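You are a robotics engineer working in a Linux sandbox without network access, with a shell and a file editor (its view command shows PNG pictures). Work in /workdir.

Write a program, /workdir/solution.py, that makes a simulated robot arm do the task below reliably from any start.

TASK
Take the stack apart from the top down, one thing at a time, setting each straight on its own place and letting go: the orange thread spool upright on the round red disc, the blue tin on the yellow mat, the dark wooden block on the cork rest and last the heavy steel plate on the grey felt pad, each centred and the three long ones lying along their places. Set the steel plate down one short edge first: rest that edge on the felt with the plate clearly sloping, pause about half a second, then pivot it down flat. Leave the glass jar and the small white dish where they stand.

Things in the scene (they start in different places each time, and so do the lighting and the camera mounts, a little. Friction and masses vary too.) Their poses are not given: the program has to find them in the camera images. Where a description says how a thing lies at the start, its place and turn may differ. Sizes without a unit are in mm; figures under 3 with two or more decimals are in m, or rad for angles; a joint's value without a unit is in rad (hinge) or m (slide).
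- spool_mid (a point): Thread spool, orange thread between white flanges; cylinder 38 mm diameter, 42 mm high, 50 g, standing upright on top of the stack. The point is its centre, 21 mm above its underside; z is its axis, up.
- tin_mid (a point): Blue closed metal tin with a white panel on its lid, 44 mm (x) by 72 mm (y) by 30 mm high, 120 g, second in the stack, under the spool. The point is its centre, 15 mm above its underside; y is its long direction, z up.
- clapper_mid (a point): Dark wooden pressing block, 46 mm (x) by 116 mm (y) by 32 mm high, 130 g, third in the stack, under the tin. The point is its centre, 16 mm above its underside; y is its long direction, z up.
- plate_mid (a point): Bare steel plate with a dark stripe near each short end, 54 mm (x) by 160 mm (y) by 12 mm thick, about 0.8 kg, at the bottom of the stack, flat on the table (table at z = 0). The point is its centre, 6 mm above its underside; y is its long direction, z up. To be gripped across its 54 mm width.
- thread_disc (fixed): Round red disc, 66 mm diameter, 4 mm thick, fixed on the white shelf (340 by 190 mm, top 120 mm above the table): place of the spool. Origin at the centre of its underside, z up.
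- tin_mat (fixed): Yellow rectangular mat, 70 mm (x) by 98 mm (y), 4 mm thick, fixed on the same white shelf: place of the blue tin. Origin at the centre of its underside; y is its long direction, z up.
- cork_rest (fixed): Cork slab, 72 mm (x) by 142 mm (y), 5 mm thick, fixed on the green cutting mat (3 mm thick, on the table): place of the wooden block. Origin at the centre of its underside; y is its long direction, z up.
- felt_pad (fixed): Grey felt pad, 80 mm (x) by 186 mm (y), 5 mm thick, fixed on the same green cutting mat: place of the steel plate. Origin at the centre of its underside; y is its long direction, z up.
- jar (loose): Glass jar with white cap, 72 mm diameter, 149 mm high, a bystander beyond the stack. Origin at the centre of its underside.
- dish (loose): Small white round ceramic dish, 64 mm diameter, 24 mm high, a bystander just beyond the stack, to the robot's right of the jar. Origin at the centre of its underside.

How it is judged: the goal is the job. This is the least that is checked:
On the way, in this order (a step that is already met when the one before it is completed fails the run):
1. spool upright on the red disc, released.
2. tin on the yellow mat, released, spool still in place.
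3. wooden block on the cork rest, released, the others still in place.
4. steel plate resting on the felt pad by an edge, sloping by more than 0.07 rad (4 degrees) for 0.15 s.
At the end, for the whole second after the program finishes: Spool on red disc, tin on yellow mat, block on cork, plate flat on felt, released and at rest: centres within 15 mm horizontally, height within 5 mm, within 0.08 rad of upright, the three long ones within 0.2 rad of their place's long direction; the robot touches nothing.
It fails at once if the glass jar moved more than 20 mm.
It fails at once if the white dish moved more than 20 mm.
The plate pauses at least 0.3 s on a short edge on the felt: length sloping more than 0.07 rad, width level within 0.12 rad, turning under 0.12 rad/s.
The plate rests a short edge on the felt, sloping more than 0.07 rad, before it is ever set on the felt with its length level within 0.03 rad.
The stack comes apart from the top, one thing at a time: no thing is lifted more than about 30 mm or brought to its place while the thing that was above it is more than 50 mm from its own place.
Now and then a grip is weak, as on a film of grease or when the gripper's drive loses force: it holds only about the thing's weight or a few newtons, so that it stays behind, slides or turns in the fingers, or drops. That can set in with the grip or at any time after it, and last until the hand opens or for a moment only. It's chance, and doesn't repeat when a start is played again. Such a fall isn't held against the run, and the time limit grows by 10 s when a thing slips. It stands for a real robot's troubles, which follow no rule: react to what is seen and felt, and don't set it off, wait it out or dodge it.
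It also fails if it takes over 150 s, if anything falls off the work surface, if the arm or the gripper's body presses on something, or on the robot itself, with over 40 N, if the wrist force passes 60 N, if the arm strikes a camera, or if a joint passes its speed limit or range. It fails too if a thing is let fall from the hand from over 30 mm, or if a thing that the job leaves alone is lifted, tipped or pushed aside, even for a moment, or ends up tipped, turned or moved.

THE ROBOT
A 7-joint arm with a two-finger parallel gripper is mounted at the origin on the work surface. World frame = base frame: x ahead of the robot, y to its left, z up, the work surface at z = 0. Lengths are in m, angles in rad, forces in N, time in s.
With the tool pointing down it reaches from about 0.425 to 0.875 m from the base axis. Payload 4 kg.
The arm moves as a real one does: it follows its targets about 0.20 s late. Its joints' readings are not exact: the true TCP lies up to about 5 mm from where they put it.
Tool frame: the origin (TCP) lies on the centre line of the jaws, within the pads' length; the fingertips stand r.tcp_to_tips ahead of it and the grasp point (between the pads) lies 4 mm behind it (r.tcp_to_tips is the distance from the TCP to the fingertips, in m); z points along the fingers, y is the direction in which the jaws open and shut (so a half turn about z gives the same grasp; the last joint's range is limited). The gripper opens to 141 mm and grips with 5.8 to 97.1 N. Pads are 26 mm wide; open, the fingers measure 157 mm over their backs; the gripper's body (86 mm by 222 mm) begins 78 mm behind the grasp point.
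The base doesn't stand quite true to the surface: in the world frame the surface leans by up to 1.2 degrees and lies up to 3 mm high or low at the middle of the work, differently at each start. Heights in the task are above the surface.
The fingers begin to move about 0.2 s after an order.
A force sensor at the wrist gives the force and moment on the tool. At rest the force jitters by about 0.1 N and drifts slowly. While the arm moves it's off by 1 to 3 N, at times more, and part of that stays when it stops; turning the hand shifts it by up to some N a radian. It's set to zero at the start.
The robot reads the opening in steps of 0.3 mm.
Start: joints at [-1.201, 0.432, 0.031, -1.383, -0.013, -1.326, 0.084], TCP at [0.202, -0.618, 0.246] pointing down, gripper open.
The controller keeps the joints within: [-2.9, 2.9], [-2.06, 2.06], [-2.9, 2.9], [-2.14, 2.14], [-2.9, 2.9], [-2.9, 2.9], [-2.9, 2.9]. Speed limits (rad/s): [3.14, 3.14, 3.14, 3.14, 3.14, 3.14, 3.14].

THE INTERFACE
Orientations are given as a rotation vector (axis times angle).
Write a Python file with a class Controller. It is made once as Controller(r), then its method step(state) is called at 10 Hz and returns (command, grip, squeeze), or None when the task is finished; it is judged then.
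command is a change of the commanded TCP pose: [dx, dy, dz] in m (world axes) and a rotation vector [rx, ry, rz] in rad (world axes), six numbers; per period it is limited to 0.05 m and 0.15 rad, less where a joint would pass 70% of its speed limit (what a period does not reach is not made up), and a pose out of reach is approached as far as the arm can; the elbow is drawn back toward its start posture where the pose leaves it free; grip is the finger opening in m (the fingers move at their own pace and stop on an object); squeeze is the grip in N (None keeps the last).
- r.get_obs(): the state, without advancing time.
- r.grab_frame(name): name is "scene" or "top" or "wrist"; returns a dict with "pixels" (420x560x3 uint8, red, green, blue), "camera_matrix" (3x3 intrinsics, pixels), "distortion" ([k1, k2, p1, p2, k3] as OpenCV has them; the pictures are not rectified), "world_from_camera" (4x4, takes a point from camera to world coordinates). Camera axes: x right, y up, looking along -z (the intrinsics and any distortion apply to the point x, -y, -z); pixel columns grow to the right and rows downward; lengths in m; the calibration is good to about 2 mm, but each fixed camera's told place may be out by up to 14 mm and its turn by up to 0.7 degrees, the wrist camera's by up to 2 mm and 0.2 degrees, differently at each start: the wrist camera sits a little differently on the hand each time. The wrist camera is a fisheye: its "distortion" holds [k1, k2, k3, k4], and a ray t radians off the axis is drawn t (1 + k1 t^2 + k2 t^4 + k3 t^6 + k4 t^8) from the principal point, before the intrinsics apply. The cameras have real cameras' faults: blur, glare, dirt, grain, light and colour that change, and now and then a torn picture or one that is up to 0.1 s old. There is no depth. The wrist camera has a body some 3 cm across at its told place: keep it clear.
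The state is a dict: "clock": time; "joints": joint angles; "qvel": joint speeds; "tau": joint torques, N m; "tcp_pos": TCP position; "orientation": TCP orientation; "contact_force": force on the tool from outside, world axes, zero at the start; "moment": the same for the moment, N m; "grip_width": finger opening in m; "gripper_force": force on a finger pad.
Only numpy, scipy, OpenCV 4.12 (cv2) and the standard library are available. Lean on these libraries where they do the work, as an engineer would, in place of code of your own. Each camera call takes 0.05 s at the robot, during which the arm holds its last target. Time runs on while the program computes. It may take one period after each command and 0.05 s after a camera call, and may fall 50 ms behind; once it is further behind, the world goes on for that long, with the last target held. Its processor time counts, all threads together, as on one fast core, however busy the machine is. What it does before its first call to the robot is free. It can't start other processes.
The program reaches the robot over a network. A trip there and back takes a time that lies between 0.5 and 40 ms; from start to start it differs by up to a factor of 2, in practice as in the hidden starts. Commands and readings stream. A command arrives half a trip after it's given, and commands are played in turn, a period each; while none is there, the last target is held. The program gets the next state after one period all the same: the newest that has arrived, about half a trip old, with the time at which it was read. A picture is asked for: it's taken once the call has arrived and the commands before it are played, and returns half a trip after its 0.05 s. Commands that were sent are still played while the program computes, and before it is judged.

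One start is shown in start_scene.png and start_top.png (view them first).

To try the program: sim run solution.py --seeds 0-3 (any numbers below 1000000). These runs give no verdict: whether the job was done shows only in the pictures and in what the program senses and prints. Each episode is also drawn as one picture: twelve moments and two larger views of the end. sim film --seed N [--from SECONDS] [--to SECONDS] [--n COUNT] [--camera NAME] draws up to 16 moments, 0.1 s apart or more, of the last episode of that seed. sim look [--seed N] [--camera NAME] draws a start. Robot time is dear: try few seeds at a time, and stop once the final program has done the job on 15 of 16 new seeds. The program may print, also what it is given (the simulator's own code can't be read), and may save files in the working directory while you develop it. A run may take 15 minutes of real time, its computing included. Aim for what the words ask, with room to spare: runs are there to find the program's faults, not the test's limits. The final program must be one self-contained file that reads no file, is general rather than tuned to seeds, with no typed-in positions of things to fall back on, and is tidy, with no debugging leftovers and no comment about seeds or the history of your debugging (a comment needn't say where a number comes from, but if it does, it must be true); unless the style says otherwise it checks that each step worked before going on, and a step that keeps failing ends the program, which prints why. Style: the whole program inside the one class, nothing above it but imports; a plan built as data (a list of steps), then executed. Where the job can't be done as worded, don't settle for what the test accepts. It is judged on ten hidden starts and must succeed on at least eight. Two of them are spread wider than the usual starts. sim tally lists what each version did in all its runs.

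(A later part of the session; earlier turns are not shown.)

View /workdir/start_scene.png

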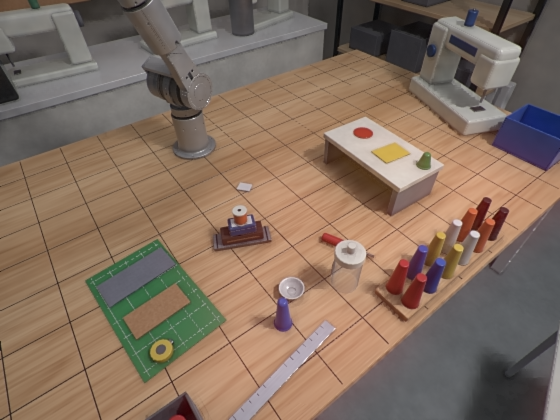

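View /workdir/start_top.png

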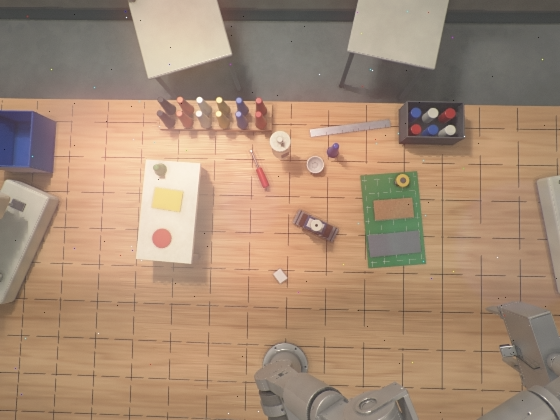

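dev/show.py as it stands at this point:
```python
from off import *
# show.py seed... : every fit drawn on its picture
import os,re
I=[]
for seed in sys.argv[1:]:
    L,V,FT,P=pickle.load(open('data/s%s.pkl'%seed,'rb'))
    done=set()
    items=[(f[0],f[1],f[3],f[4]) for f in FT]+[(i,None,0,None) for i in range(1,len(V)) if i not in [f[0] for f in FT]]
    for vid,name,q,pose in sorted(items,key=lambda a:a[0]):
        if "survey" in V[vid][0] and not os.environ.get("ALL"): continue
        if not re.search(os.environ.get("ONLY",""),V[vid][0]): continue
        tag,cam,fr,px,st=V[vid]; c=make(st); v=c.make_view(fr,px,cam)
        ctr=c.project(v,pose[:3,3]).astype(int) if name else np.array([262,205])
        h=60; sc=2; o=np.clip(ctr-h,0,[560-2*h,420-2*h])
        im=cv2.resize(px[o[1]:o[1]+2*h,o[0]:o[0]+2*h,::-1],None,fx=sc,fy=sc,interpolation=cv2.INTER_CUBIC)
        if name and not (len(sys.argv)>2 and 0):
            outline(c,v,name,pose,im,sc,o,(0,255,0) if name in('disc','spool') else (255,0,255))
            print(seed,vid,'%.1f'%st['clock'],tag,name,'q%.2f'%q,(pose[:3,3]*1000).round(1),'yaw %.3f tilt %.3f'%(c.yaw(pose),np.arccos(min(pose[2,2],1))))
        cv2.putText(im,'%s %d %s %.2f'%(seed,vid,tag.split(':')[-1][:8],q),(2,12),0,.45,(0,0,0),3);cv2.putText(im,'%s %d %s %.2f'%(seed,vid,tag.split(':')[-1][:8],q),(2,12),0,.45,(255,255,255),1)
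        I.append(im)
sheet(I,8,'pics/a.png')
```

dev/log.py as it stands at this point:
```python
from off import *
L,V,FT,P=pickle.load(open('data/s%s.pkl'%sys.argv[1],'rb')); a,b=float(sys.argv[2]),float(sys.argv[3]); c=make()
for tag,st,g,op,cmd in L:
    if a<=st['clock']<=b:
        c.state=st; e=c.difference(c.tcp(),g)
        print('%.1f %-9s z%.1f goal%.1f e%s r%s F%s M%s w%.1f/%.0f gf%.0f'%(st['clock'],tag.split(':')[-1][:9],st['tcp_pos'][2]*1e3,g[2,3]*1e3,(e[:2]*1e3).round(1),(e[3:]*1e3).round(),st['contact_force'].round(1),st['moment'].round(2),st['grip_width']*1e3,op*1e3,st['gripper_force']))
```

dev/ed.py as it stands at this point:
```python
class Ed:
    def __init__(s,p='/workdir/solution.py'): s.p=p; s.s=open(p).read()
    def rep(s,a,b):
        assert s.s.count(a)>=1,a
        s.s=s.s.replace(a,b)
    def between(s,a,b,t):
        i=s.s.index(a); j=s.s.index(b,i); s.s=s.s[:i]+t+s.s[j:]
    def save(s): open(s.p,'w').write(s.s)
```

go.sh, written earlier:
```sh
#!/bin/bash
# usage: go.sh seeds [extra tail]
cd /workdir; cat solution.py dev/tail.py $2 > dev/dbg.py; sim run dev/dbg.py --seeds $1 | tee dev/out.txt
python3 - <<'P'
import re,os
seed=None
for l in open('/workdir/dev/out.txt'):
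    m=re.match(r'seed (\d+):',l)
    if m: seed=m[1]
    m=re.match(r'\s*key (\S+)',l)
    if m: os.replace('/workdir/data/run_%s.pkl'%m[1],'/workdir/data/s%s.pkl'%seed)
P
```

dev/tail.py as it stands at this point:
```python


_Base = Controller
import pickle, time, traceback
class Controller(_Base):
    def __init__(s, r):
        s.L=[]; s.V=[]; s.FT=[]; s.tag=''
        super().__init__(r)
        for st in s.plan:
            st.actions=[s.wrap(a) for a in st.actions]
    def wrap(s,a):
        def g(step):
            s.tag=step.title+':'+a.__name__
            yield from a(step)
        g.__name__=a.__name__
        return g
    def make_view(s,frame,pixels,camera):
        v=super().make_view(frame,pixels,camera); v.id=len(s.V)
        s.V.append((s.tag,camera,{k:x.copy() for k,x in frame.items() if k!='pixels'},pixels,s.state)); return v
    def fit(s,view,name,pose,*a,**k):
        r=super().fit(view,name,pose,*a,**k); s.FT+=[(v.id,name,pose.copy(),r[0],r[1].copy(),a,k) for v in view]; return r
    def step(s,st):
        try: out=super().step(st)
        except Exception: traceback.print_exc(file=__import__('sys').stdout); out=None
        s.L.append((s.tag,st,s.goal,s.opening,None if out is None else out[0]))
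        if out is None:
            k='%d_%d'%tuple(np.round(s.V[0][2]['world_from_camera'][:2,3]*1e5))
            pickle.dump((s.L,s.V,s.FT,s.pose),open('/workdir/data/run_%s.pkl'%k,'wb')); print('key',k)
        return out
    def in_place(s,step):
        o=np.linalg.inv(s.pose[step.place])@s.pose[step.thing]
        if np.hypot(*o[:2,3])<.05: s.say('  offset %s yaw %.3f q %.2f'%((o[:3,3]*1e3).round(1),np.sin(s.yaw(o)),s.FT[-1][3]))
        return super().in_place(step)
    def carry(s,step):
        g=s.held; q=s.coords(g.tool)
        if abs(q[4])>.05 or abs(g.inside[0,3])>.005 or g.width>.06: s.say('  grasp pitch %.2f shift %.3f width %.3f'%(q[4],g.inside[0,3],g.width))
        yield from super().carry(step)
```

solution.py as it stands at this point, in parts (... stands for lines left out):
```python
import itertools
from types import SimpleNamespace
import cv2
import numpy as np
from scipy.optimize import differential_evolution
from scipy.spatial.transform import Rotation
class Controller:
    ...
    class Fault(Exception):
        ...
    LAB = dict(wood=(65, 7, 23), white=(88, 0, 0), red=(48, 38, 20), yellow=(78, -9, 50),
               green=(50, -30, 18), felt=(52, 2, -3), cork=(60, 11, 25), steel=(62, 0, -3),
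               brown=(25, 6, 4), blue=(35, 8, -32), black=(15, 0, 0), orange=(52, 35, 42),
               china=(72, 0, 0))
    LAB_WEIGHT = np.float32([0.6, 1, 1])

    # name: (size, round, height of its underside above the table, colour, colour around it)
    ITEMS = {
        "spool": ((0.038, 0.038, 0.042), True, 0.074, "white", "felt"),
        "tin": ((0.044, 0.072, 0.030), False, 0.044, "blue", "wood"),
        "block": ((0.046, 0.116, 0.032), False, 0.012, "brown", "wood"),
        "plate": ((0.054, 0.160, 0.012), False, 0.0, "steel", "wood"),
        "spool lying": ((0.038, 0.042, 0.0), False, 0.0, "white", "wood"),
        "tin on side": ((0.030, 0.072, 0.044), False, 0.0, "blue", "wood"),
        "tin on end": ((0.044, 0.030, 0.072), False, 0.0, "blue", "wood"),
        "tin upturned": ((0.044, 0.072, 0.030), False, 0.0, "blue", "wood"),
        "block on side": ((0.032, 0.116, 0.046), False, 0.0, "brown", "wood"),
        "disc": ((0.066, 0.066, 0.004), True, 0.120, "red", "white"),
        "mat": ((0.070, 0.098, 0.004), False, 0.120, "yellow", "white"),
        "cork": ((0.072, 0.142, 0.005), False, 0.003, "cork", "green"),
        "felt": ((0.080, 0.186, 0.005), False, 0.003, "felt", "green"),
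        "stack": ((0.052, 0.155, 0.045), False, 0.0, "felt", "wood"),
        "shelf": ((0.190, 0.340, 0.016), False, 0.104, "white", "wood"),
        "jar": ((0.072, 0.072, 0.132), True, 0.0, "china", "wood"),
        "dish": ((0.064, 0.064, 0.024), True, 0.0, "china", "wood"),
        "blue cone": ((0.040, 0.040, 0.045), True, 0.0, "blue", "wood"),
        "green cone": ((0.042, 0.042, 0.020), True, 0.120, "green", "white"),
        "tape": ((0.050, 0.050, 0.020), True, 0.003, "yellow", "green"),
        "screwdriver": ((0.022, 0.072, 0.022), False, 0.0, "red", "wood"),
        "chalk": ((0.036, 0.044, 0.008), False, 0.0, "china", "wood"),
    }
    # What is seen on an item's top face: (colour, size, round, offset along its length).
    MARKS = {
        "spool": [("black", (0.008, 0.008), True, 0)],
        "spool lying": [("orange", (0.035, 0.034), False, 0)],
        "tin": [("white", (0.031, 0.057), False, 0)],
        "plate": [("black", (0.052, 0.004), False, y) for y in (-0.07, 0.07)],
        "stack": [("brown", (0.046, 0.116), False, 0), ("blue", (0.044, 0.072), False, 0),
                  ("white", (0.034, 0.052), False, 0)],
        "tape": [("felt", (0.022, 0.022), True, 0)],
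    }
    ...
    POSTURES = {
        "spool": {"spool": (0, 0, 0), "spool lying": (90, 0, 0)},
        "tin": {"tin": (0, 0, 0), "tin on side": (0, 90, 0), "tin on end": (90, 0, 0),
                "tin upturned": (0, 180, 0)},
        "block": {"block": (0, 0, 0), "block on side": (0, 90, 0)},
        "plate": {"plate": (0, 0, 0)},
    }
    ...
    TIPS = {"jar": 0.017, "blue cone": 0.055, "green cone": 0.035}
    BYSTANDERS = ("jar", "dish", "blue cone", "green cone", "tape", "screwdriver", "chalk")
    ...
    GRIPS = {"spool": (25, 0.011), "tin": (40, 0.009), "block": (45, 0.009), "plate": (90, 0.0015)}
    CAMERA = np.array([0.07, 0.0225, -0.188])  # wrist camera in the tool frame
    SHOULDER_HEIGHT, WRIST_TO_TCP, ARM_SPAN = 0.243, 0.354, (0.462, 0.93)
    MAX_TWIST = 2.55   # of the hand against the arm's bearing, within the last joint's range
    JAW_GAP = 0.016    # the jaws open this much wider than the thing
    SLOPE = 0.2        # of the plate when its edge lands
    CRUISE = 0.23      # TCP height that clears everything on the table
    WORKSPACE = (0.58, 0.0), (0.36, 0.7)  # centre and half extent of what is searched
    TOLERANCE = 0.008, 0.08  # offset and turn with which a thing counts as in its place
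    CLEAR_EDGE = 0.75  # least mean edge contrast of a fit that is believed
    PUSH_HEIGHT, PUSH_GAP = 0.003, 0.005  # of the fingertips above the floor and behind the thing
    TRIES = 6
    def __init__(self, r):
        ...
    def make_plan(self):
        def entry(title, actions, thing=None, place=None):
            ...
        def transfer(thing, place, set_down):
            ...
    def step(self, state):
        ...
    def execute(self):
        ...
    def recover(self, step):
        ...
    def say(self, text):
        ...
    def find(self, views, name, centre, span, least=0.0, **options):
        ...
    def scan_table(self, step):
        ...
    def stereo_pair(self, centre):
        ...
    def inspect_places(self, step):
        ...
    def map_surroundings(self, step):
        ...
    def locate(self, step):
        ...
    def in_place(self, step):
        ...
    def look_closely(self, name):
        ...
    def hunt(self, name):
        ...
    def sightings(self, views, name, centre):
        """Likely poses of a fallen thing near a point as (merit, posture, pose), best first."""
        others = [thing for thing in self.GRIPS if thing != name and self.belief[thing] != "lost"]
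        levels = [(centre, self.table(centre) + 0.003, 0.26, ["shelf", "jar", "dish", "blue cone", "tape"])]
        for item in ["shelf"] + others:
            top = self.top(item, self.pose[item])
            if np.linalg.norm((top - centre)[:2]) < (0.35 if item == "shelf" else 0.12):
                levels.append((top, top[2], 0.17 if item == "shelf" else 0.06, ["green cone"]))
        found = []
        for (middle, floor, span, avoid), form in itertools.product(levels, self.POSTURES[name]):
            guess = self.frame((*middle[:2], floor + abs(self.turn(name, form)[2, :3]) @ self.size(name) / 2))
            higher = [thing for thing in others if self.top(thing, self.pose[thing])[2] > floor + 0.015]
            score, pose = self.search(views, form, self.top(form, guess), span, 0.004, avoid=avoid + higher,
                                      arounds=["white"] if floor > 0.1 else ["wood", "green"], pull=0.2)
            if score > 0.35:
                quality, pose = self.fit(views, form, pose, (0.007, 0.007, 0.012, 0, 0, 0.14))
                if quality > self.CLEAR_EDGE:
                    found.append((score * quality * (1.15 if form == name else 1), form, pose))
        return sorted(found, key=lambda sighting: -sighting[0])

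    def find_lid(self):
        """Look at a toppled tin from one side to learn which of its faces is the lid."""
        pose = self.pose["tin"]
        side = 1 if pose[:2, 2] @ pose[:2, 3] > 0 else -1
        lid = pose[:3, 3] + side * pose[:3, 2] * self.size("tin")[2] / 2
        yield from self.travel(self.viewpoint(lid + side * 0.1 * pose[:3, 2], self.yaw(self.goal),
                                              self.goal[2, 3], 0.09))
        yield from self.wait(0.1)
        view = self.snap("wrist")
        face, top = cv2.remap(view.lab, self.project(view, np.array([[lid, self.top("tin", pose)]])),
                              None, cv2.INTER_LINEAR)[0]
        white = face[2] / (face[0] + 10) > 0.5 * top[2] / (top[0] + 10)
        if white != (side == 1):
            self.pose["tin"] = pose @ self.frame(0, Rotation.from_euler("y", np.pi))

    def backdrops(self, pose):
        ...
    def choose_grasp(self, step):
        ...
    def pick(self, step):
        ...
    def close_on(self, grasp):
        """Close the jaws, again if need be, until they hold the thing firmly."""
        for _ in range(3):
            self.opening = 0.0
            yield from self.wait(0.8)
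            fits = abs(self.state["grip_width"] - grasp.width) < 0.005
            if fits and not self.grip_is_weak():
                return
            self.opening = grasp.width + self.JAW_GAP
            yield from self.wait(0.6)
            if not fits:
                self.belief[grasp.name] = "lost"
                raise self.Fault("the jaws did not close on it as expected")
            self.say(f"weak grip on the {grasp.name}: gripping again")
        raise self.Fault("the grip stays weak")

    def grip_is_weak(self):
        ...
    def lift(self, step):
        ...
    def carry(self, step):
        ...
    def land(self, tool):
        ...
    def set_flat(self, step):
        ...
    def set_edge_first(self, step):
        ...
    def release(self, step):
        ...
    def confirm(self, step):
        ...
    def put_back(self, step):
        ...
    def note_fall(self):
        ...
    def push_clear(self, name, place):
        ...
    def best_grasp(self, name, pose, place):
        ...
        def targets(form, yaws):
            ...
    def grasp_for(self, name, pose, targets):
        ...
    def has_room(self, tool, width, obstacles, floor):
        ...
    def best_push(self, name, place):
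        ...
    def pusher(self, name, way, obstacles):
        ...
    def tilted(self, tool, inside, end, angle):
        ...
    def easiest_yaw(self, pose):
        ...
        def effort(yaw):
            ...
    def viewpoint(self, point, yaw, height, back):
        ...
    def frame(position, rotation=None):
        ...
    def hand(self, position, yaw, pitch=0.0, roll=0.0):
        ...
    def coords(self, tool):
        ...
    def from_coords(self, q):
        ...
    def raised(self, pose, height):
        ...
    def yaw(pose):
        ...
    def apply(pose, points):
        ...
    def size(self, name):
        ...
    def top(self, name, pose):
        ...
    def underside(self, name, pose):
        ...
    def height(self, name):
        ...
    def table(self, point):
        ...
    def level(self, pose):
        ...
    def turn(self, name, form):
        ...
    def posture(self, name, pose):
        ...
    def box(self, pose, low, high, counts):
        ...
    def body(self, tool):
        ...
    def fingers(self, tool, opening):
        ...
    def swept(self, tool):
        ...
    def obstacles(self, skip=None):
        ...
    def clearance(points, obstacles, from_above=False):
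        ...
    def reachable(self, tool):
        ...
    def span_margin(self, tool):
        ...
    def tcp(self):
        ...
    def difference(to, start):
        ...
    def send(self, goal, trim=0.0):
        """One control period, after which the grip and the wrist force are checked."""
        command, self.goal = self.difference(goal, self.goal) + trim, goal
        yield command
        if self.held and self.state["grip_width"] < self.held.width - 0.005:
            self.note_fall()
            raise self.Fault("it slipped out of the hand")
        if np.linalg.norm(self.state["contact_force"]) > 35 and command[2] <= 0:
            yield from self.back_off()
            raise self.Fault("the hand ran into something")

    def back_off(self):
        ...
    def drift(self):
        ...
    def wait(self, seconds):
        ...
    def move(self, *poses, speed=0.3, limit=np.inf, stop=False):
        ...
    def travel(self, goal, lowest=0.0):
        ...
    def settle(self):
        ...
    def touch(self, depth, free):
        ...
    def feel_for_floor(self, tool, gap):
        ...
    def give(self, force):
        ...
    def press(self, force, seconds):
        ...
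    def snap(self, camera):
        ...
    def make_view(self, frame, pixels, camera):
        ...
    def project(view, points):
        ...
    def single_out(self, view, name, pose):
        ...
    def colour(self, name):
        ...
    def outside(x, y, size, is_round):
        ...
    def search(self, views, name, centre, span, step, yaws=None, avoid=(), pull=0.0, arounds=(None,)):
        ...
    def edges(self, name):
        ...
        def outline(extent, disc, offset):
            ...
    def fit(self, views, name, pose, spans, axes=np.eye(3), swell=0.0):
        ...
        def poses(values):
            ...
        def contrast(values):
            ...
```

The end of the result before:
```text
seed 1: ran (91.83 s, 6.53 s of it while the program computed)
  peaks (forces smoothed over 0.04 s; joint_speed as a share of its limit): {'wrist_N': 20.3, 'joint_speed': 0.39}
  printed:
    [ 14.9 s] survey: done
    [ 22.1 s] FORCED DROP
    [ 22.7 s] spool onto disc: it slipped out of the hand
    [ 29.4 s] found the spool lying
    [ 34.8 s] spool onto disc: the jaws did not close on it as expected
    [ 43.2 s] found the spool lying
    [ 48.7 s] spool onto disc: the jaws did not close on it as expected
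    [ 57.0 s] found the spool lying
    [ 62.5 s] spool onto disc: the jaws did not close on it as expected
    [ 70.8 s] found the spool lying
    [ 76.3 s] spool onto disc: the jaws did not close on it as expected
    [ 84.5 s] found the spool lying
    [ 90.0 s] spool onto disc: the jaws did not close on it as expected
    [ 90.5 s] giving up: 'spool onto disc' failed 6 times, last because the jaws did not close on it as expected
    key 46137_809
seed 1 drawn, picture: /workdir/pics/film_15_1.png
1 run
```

```bash
cd /workdir; python3 dev/show.py 1 | head -12; python3 dev/log.py 1 32.5 35 | cut -c1-150; sim film --seed 1 --from 22 --to 35 --n 12 --camera scene
```

View /workdir/pics/a.png

```text
1 7 16.6 spool onto disc:locate spool q1.72 [488.3 -44.2  95.2] yaw 0.000 tilt 0.000
1 8 24.8 spool onto disc:locate spool lying q1.03 [ 555.9 -305.5   30.2] yaw 0.090 tilt 0.000
1 8 24.8 spool onto disc:locate spool lying q0.19 [ 549.2 -448.7  125.5] yaw 1.617 tilt 0.000
1 9 26.4 spool onto disc:locate spool lying q1.03 [ 555.9 -305.5   30.2] yaw 0.090 tilt 0.000
1 9 26.4 spool onto disc:locate spool lying q0.19 [ 549.2 -448.7  125.5] yaw 1.617 tilt 0.000
1 10 29.4 spool onto disc:locate spool lying q0.79 [ 557.5 -306.8   30.2] yaw 0.079 tilt 0.000
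1 11 38.2 spool onto disc:locate spool lying q0.99 [ 554.7 -306.4   29.5] yaw 0.075 tilt 0.000
1 11 38.2 spool onto disc:locate spool lying q0.22 [ 535.5 -437.7  137.2] yaw 0.006 tilt 0.000
1 12 39.9 spool onto disc:locate spool lying q0.99 [ 554.7 -306.4   29.5] yaw 0.075 tilt 0.000
1 12 39.9 spool onto disc:locate spool lying q0.22 [ 535.5 -437.7  137.2] yaw 0.006 tilt 0.000
1 13 43.2 spool onto disc:locate spool lying q0.76 [ 556.2 -307.4   29.5] yaw 0.066 tilt 0.000
1 14 52.1 spool onto disc:locate spool lying q1.01 [ 553.8 -306.8   29.8] yaw 0.091 tilt 0.000
32.5 pick      z66.6 goal46.5 e[ 0.7 -0.3] r[-1. -6. -0.] F[-1.   0.9  1.2] M[ 0.32  0.07 -0.03] w54.0/54 gf0
32.6 pick      z60.7 goal41.2 e[ 0.4 -0.2] r[-0. -4. -0.] F[-0.7  0.1  0.4] M[ 0.33  0.07 -0.02] w54.0/54 gf0
32.7 pick      z54.4 goal36.9 e[ 0.  -0.1] r[-0. -3. -0.] F[-1.2 -0.1  1.8] M[ 0.33  0.06 -0.04] w54.0/54 gf0
32.8 pick      z48.4 goal34.1 e[-0.2 -0.1] r[-0. -2. -0.] F[-1.1  0.6  1.6] M[ 0.32  0.06 -0.02] w54.0/54 gf0
32.9 pick      z43.2 goal33.3 e[-0.4 -0. ] r[ 0. -2. -0.] F[-1.2  1.   1.7] M[ 0.33  0.06 -0.02] w54.0/54 gf0
33.0 pick      z39.0 goal33.3 e[-0.4 -0. ] r[ 0. -1. -0.] F[-1.7  0.9  1.1] M[ 0.32  0.05 -0.03] w54.0/54 gf0
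33.1 pick      z36.4 goal33.3 e[-0.4  0. ] r[ 0. -1. -0.] F[-1.4  0.5  0.9] M[ 0.33  0.07 -0.02] w54.0/54 gf0
33.2 pick      z35.1 goal33.3 e[-0.4 -0. ] r[-0. -1. -0.] F[-1.1  0.3  1.6] M[ 0.33  0.07 -0.05] w54.0/54 gf0
33.3 pick      z34.6 goal33.3 e[-0.3 -0. ] r[-0. -2. -0.] F[-1.2  0.4  1.3] M[ 0.32  0.07 -0.02] w54.0/54 gf0
33.4 pick      z34.3 goal33.3 e[-0.2 -0.1] r[-0. -1. -0.] F[-1.1  0.5  1.2] M[ 0.32  0.06 -0.02] w54.0/0 gf0
33.5 pick      z33.9 goal33.3 e[-0.2 -0. ] r[-0. -1. -0.] F[-1.5  0.8  1.2] M[ 0.34  0.06 -0.03] w54.0/0 gf0
33.6 pick      z33.6 goal33.3 e[-0.2 -0. ] r[-0. -1. -0.] F[-1.2  0.5  1.5] M[ 0.31  0.06 -0.03] w54.0/0 gf0
33.7 pick      z33.5 goal33.3 e[-0.2 -0. ] r[-0. -1. -0.] F[-1.4  0.5  1.1] M[ 0.32  0.05 -0.02] w47.3/0 gf0
33.8 pick      z33.3 goal33.3 e[-0.2  0. ] r[ 0. -1. -0.] F[-0.9  0.7  1.4] M[ 0.34 -0.01 -0.02] w34.1/0 gf0
33.9 pick      z33.2 goal33.3 e[-0.2  0.1] r[ 0. -0. -0.] F[-1.4  0.5  1. ] M[ 0.33  0.05 -0.04] w31.4/0 gf23
34.0 pick      z33.1 goal33.3 e[-0.2 -0. ] r[-0. -0.  0.] F[-1.5  0.6  2.3] M[ 0.36  0.12 -0.04] w31.4/0 gf23
34.1 pick      z33.1 goal33.3 e[-0.1 -0.1] r[-0. -0.  0.] F[-1.5  0.9  3.5] M[ 0.34  0.14 -0.03] w31.4/0 gf23
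34.2 pick      z33.1 goal33.3 e[-0.1 -0.1] r[-0. -0.  0.] F[-2.   1.2  5. ] M[ 0.31  0.22 -0.07] w31.4/54 gf23
34.3 pick      z33.0 goal33.3 e[-0.1 -0.1] r[-0.  0.  1.] F[-2.4  1.3  6.3] M[ 0.28  0.29 -0.08] w31.4/54 gf24
34.4 pick      z33.0 goal33.3 e[-0.  -0.1] r[-1.  0.  1.] F[-2.7  1.6  7.7] M[ 0.24  0.39 -0.1 ] w31.4/54 gf24
34.5 pick      z32.2 goal33.3 e[-0.5  0.3] r[0. 1. 1.] F[-1.1  1.   0.5] M[ 0.38  0.1  -0.04] w38.4/54 gf0
34.6 pick      z32.0 goal33.3 e[-0.7  0.3] r[ 1.  1. -0.] F[-1.3  0.7  1.3] M[ 0.35  0.07 -0.04] w50.6/54 gf0
34.7 pick      z32.0 goal33.3 e[-0.8 -0. ] r[ 1.  1. -0.] F[-1.3  0.4  1.1] M[ 0.33  0.07 -0.04] w53.6/54 gf0
34.8 pick      z32.0 goal37.5 e[-0.7 -0. ] r[ 0.  1. -0.] F[-1.2  0.3  1.1] M[ 0.33  0.06 -0.03] w54.0/54 gf0
34.9 pick      z32.2 goal47.4 e[-0.5  0. ] r[ 0.  1. -0.] F[-1.2  0.2  1. ] M[ 0.34  0.07 -0.03] w54.0/54 gf0
picture: /workdir/pics/part_2_1.png
```

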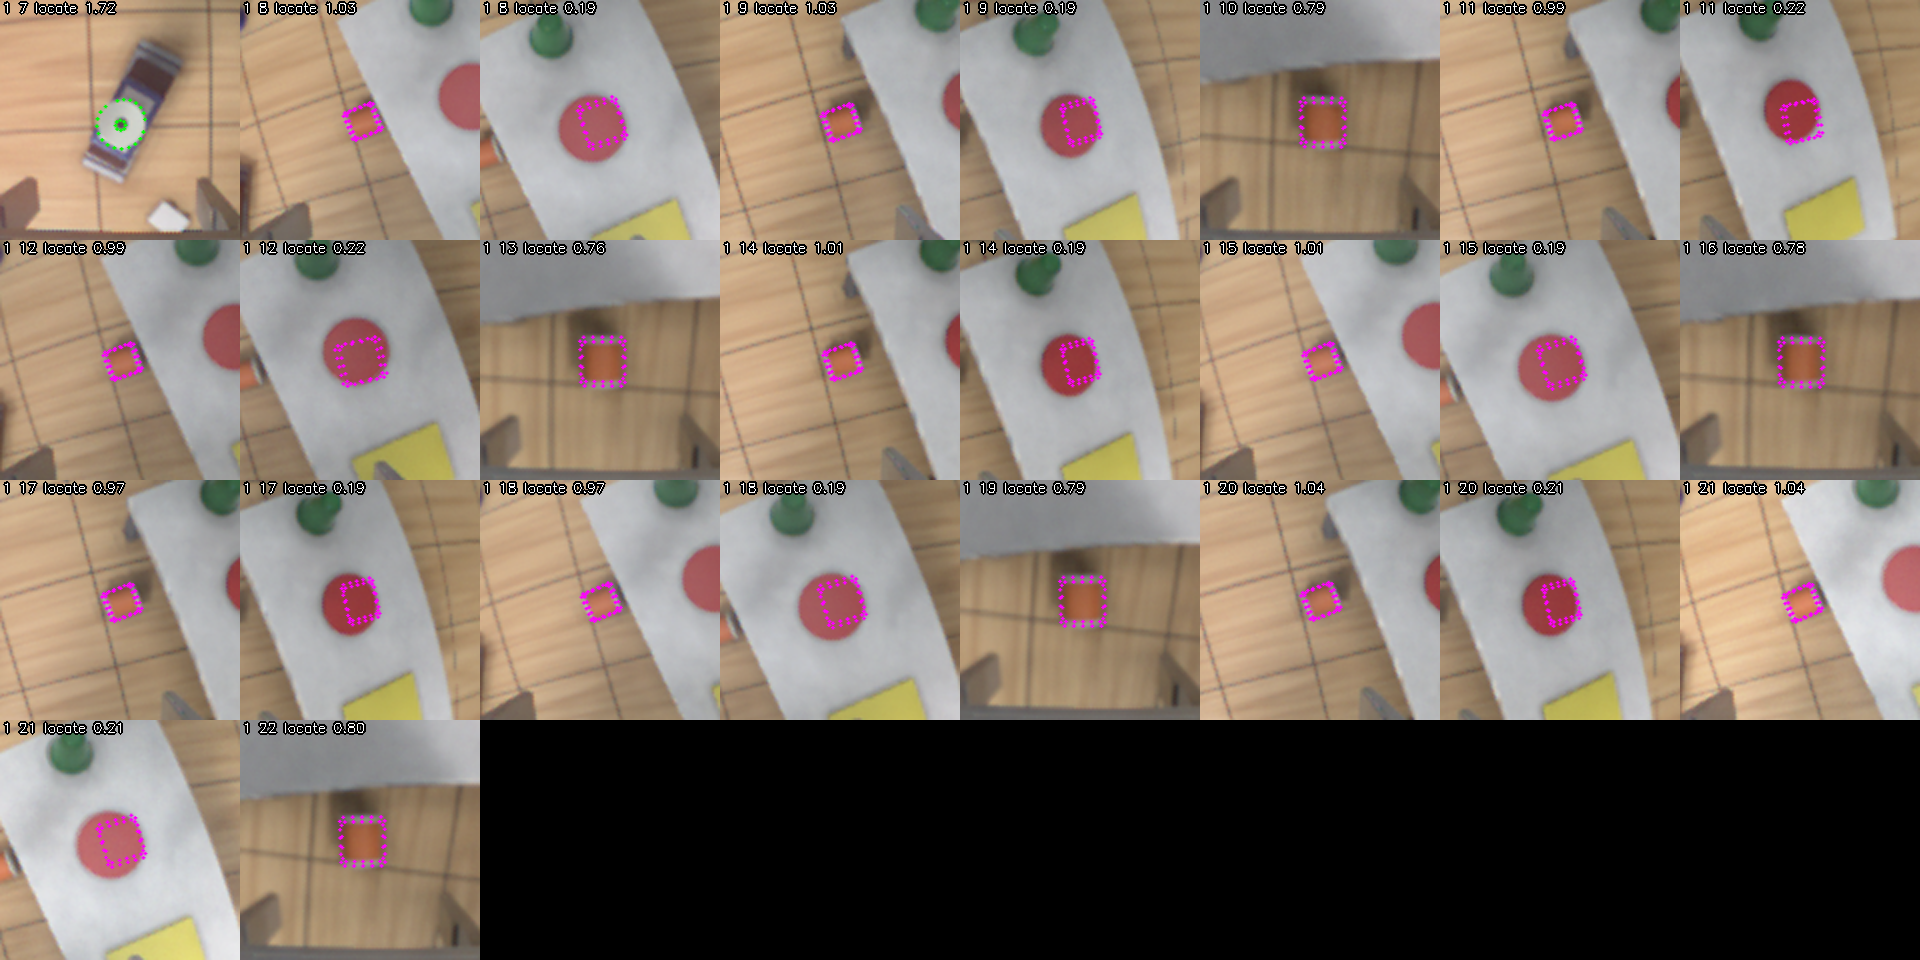

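```bash
cd /workdir; python3 - <<'E'
import sys; sys.path.insert(0,'dev')
from ed import Ed
e=Ed()
e.rep('"spool lying": ((0.038, 0.042, 0.0), False, 0.0, "white", "wood")','"spool lying": ((0.033, 0.035, 0.0), False, 0.0, "orange", "wood")')
e.rep('[("orange", (0.035, 0.034), False, 0)]','[("white", (0.038, 0.005), False, y) for y in (-0.02, 0.02)]')
e.rep('''            fits = abs(self.state["grip_width"] - grasp.width) < 0.005
            if fits and not self.grip_is_weak():
''','''            fits = -0.008 < self.state["grip_width"] - grasp.width < 0.005
            if fits and not self.grip_is_weak():
                grasp.closed = self.state["grip_width"]
''')
e.rep('self.held.width - 0.005','self.held.closed - 0.008')
e.rep('''                quality, pose = self.fit(views, form, pose, (0.007, 0.007, 0.012, 0, 0, 0.14))
''','''                pose = self.raised(pose, self.floor_under(pose, floor) - floor)
                quality, pose = self.fit(views, form, pose, (0.007, 0.007, 0.002, 0, 0, 0.14))
''')
e.rep('''    def find_lid(''','''    def floor_under(self, pose, level):
        """The height of the table or of the place under a pose, if one is at about the given level."""
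        floors = [self.table(pose[:3, 3]) + 0.001]
        for place in ("disc", "mat", "cork", "felt"):
            local = np.linalg.inv(self.pose[place]) @ pose
            if self.outside(*local[:2, 3], *self.ITEMS[place][:2]) < 0.01:
                floors.append(self.top(place, self.pose[place])[2])
        return max((floor for floor in floors if abs(floor - level) < 0.011), default=level)

    def find_lid(''')
e.save()
E
dev/go.sh 1 dev/drop.py;  python3 dev/show.py 1
```

View /workdir/pics/a.png

```text
seed 1: stopped at 150.01 s: out of time (150.01 s, 8.62 s of it while the program computed)
  peaks (forces smoothed over 0.04 s; joint_speed as a share of its limit): {'wrist_N': 17.95, 'joint_speed': 0.34}
  printed:
    [ 14.9 s] survey: done
    [ 22.1 s] FORCED DROP
    [ 22.8 s] spool onto disc: it slipped out of the hand
    [ 29.7 s] found the spool lying
    [ 34.6 s]   grasp pitch -0.52 shift -0.002 width 0.038
    [ 42.2 s]   offset [-1.7  1.4 24.9] yaw -0.624 q 1.74
    [ 42.2 s] spool onto disc: it does not sit as it should yet
    [ 43.9 s]   offset [-1.1  0.2 24.9] yaw -0.627 q 1.76
    [ 49.4 s]   grasp pitch 0.78 shift -0.000 width 0.038
    [ 58.6 s]   offset [ 0.4  3.6 23.6] yaw 0.003 q 1.37
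    [ 58.6 s] spool onto disc: done
    [ 66.8 s] FORCED DROP
    [ 67.5 s] tin onto mat: it slipped out of the hand
    [ 69.2 s]   offset [ 0.2  4.3 23.6] yaw 0.003 q 1.56
    [ 69.2 s] spool onto disc: done
    [ 78.4 s] found the tin
    [ 90.4 s]   offset [ 1.4 -0.2 18.3] yaw -0.002 q 2.54
    [ 90.4 s] tin onto mat: done
    [ 97.6 s] weak grip on the block: gripping again
    [100.0 s] FORCED DROP
    [100.7 s] block onto cork: it slipped out of the hand
    [107.6 s] found the block
    [111.8 s] weak grip on the block: gripping again
    [121.4 s]   offset [ 0.4 -0.4 18.5] yaw 0.004 q 1.51
    [121.4 s] block onto cork: done
    [132.3 s] FORCED DROP
    [133.0 s] plate onto felt: it slipped out of the hand
    [139.6 s] found the plate
seed 1 drawn, picture: /workdir/pics/film_16_1.png
1 run
1 7 16.6 spool onto disc:locate spool q1.72 [488.3 -44.2  95.2] yaw 0.000 tilt 0.000
1 8 24.8 spool onto disc:locate spool lying q1.03 [ 555.9 -305.5   30.2] yaw 0.090 tilt 0.000
1 8 24.8 spool onto disc:locate spool lying q0.19 [ 549.2 -448.7  125.5] yaw 1.617 tilt 0.000
1 9 26.4 spool onto disc:locate spool lying q1.03 [ 555.9 -305.5   30.2] yaw 0.090 tilt 0.000
1 9 26.4 spool onto disc:locate spool lying q0.19 [ 549.2 -448.7  125.5] yaw 1.617 tilt 0.000
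1 10 29.4 spool onto disc:locate spool lying q0.79 [ 557.5 -306.8   30.2] yaw 0.079 tilt 0.000
1 11 38.2 spool onto disc:locate spool lying q0.99 [ 554.7 -306.4   29.5] yaw 0.075 tilt 0.000
1 11 38.2 spool onto disc:locate spool lying q0.22 [ 535.5 -437.7  137.2] yaw 0.006 tilt 0.000
1 12 39.9 spool onto disc:locate spool lying q0.99 [ 554.7 -306.4   29.5] yaw 0.075 tilt 0.000
1 12 39.9 spool onto disc:locate spool lying q0.22 [ 535.5 -437.7  137.2] yaw 0.006 tilt 0.000
1 13 43.2 spool onto disc:locate spool lying q0.76 [ 556.2 -307.4   29.5] yaw 0.066 tilt 0.000
1 14 52.1 spool onto disc:locate spool lying q1.01 [ 553.8 -306.8   29.8] yaw 0.091 tilt 0.000
1 14 52.1 spool onto disc:locate spool lying q0.19 [ 548.5 -448.3  126.7] yaw 1.632 tilt 0.000
1 15 53.7 spool onto disc:locate spool lying q1.01 [ 553.8 -306.8   29.8] yaw 0.091 tilt 0.000
1 15 53.7 spool onto disc:locate spool lying q0.19 [ 548.5 -448.3  126.7] yaw 1.632 tilt 0.000
1 16 57.0 spool onto disc:locate spool lying q0.78 [ 555.4 -306.5   29.8] yaw 0.072 tilt 0.000
1 17 65.9 spool onto disc:locate spool lying q0.97 [ 557.2 -305.9   30. ] yaw 0.126 tilt 0.000
1 17 65.9 spool onto disc:locate spool lying q0.19 [ 548.4 -448.8  124.6] yaw 1.625 tilt 0.000
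1 18 67.5 spool onto disc:locate spool lying q0.97 [ 557.2 -305.9   30. ] yaw 0.126 tilt 0.000
1 18 67.5 spool onto disc:locate spool lying q0.19 [ 548.4 -448.8  124.6] yaw 1.625 tilt 0.000
1 19 70.8 spool onto disc:locate spool lying q0.79 [ 557.5 -306.4   30. ] yaw 0.121 tilt 0.000
1 20 79.6 spool onto disc:locate spool lying q1.04 [ 555.9 -306.4   30.3] yaw 0.132 tilt 0.000
1 20 79.6 spool onto disc:locate spool lying q0.21 [ 547.5 -448.6  126.5] yaw 1.630 tilt 0.000
1 21 81.2 spool onto disc:locate spool lying q1.04 [ 555.9 -306.4   30.3] yaw 0.132 tilt 0.000
1 21 81.2 spool onto disc:locate spool lying q0.21 [ 547.5 -448.6  126.5] yaw 1.630 tilt 0.000
1 22 84.5 spool onto disc:locate spool lying q0.80 [ 556.  -307.3   30.3] yaw 0.132 tilt 0.000
```

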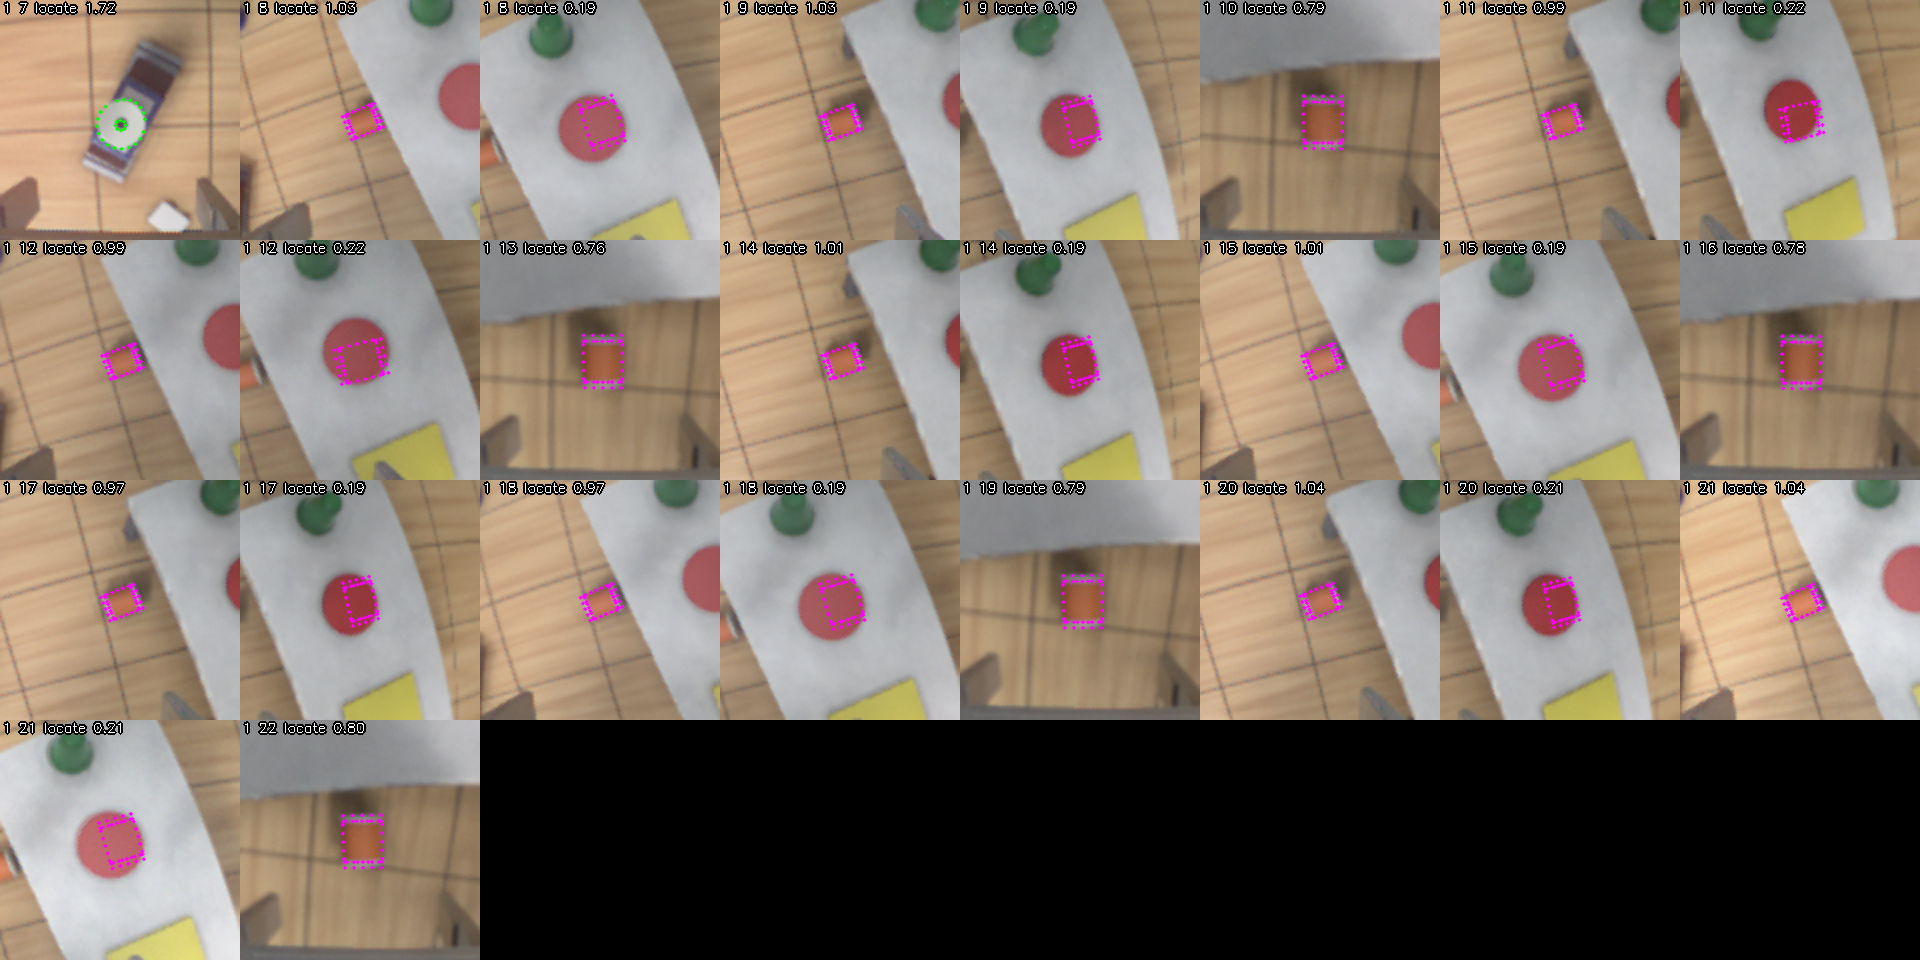

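```bash
cd /workdir; sim film --seed 1 --from 22.2 --to 23.3 --n 12 --camera scene;  sim film --seed 1 --from 36 --to 58 --n 12 --camera wrist; sed -i "s/        if out is None:/        if out is None or (st['clock']>148 and not hasattr(s,'sv')):\n            s.sv=1/" dev/tail.py
```

View /workdir/pics/part_3_1.png

View /workdir/pics/part_4_1.png

```text
picture: /workdir/pics/part_3_1.png
picture: /workdir/pics/part_4_1.png
```

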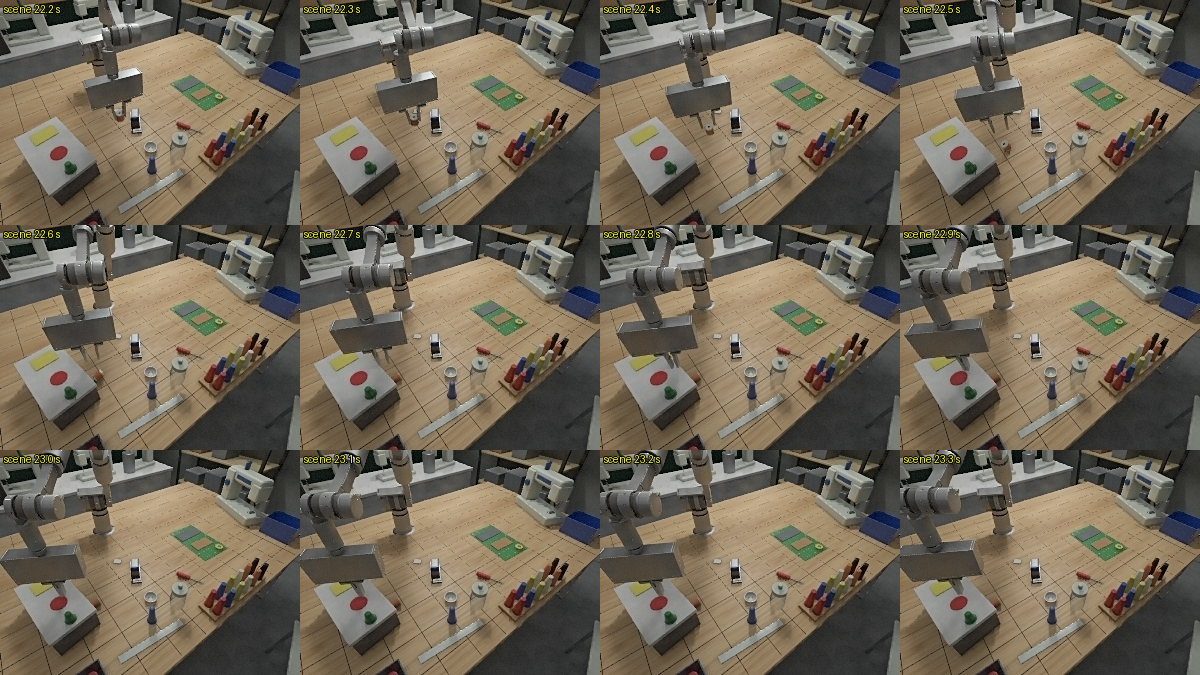

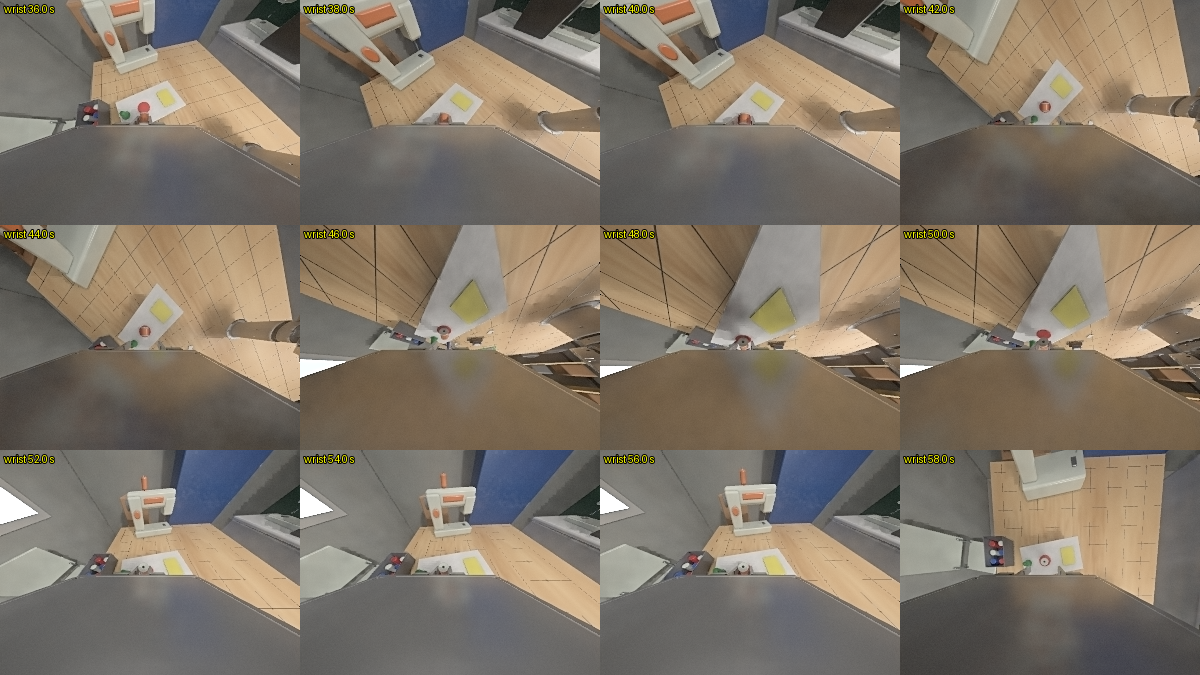

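```bash
cd /workdir; cat > dev/scr.py <<'E'


_Dbg = Controller
class Controller(_Dbg):
    "lays things down toppled on the table, then lets the program find and right them"
    SCR = {'spool':['spool lying'],'tin':['tin on side']}
    LAST = 'tin'
    def __init__(s,r):
        super().__init__(r); s.todo={k:list(v) for k,v in s.SCR.items()}; s.scr=False
        s.plan=s.plan[:2+list(s.GRIPS).index(s.LAST)]
    def best_grasp(s,name,pose,place):
        if s.todo.get(name):
            form=s.todo[name].pop(0); T=s.turn(name,form); rng=np.random.default_rng(int(pose[0,3]*1e5))
            for _ in range(200):
                p=s.pose['stack'][:3,3]+np.r_[rng.uniform(-.1,.1),rng.uniform(-.2,.2),0]; p[2]=s.table(p)+abs(T[2,:3])@s.size(name)/2
                if s.clearance(p[None],s.obstacles(name)+[(s.pose[k],s.size(k),False) for k in('cork','felt')],True)<.07: continue
                g=s.grasp_for(name,pose,[s.frame(p,Rotation.from_euler('z',rng.uniform(0,6.3)))@T])
                if g: s.scr=True; s.say('SCRAMBLE %s at %s up %s'%(form,p.round(3),g.target[:3,2].round(2))); return g
        return super().best_grasp(name,pose,place)
    def confirm(s,step):
        if s.scr:
            s.scr=False; p=s.pose[step.thing]
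            if step.thing=='spool':
                for k in(1,-1):
                    yield from s.travel(s.viewpoint(p[:3,3]+k*.12*p[:3,2],s.yaw(s.goal),.08,.09)); yield from s.wait(.2)
                    v=s.snap('wrist'); s.FT.append((v.id,'chalk',p,0,s.frame(p[:3,3]+[0,0,0]),0,0))
            if s.todo[step.thing]: raise s.Fault('more scramble')
            s.belief[step.thing]='lost'; raise s.Fault('scrambled')
        yield from super().confirm(step)
    def find_lid(s,*a):
        yield from super().find_lid(*a); s.say('lid %s'%s.pose['tin'][:3,2].round(2))
E
dev/go.sh 2 dev/scr.py;  python3 dev/show.py 2
```

View /workdir/pics/a.png

```text
seed 2: ran (70.84 s, 3.24 s of it while the program computed)
  peaks (forces smoothed over 0.04 s; joint_speed as a share of its limit): {'wrist_N': 9.63, 'joint_speed': 0.42}
  printed:
    [ 13.8 s] survey: done
    [ 15.5 s] SCRAMBLE spool lying at [ 0.589 -0.129  0.015] up [-0.11 -0.99  0.  ]
    [ 22.4 s]   grasp pitch 0.79 shift 0.000 width 0.038
    [ 33.2 s] spool onto disc: scrambled
    [ 42.1 s] found the spool lying
    [ 47.0 s]   grasp pitch 0.60 shift 0.001 width 0.038
    [ 55.6 s]   offset [ 1.1  3.2 26. ] yaw 0.005 q 1.36
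    [ 55.6 s] spool onto disc: done
    [ 69.3 s]   offset [-0.7  2.4 23.7] yaw -0.007 q 1.98
    [ 69.3 s] tin onto mat: done
    key 45447_180
seed 2 drawn, picture: /workdir/pics/film_17_2.png
1 run
2 7 15.5 spool onto disc:locate spool q1.52 [550.   22.3  97.1] yaw 0.000 tilt 0.000
2 8 31.2 spool onto disc:confirm chalk q0.00 [ 588.7 -128.4   14.1] yaw 0.000 tilt 0.000
2 9 33.2 spool onto disc:confirm chalk q0.00 [ 588.7 -128.4   14.1] yaw 0.000 tilt 0.000
2 10 37.2 spool onto disc:locate spool lying q1.54 [ 585.4 -124.    18.3] yaw 3.008 tilt 0.000
2 11 38.8 spool onto disc:locate spool lying q1.54 [ 585.4 -124.    18.3] yaw 3.008 tilt 0.000
2 12 42.1 spool onto disc:locate spool lying q1.58 [ 589.  -126.8   18.3] yaw 3.020 tilt 0.000
2 13 55.6 spool onto disc:confirm spool q1.36 [523.9 321.1 145.8] yaw 3.136 tilt 0.000
2 14 57.7 tin onto mat:locate tin q1.93 [553.3  26.   61.1] yaw 3.062 tilt 0.000
2 15 69.3 tin onto mat:confirm tin q1.98 [397.  333.1 145. ] yaw 3.005 tilt 0.000
```

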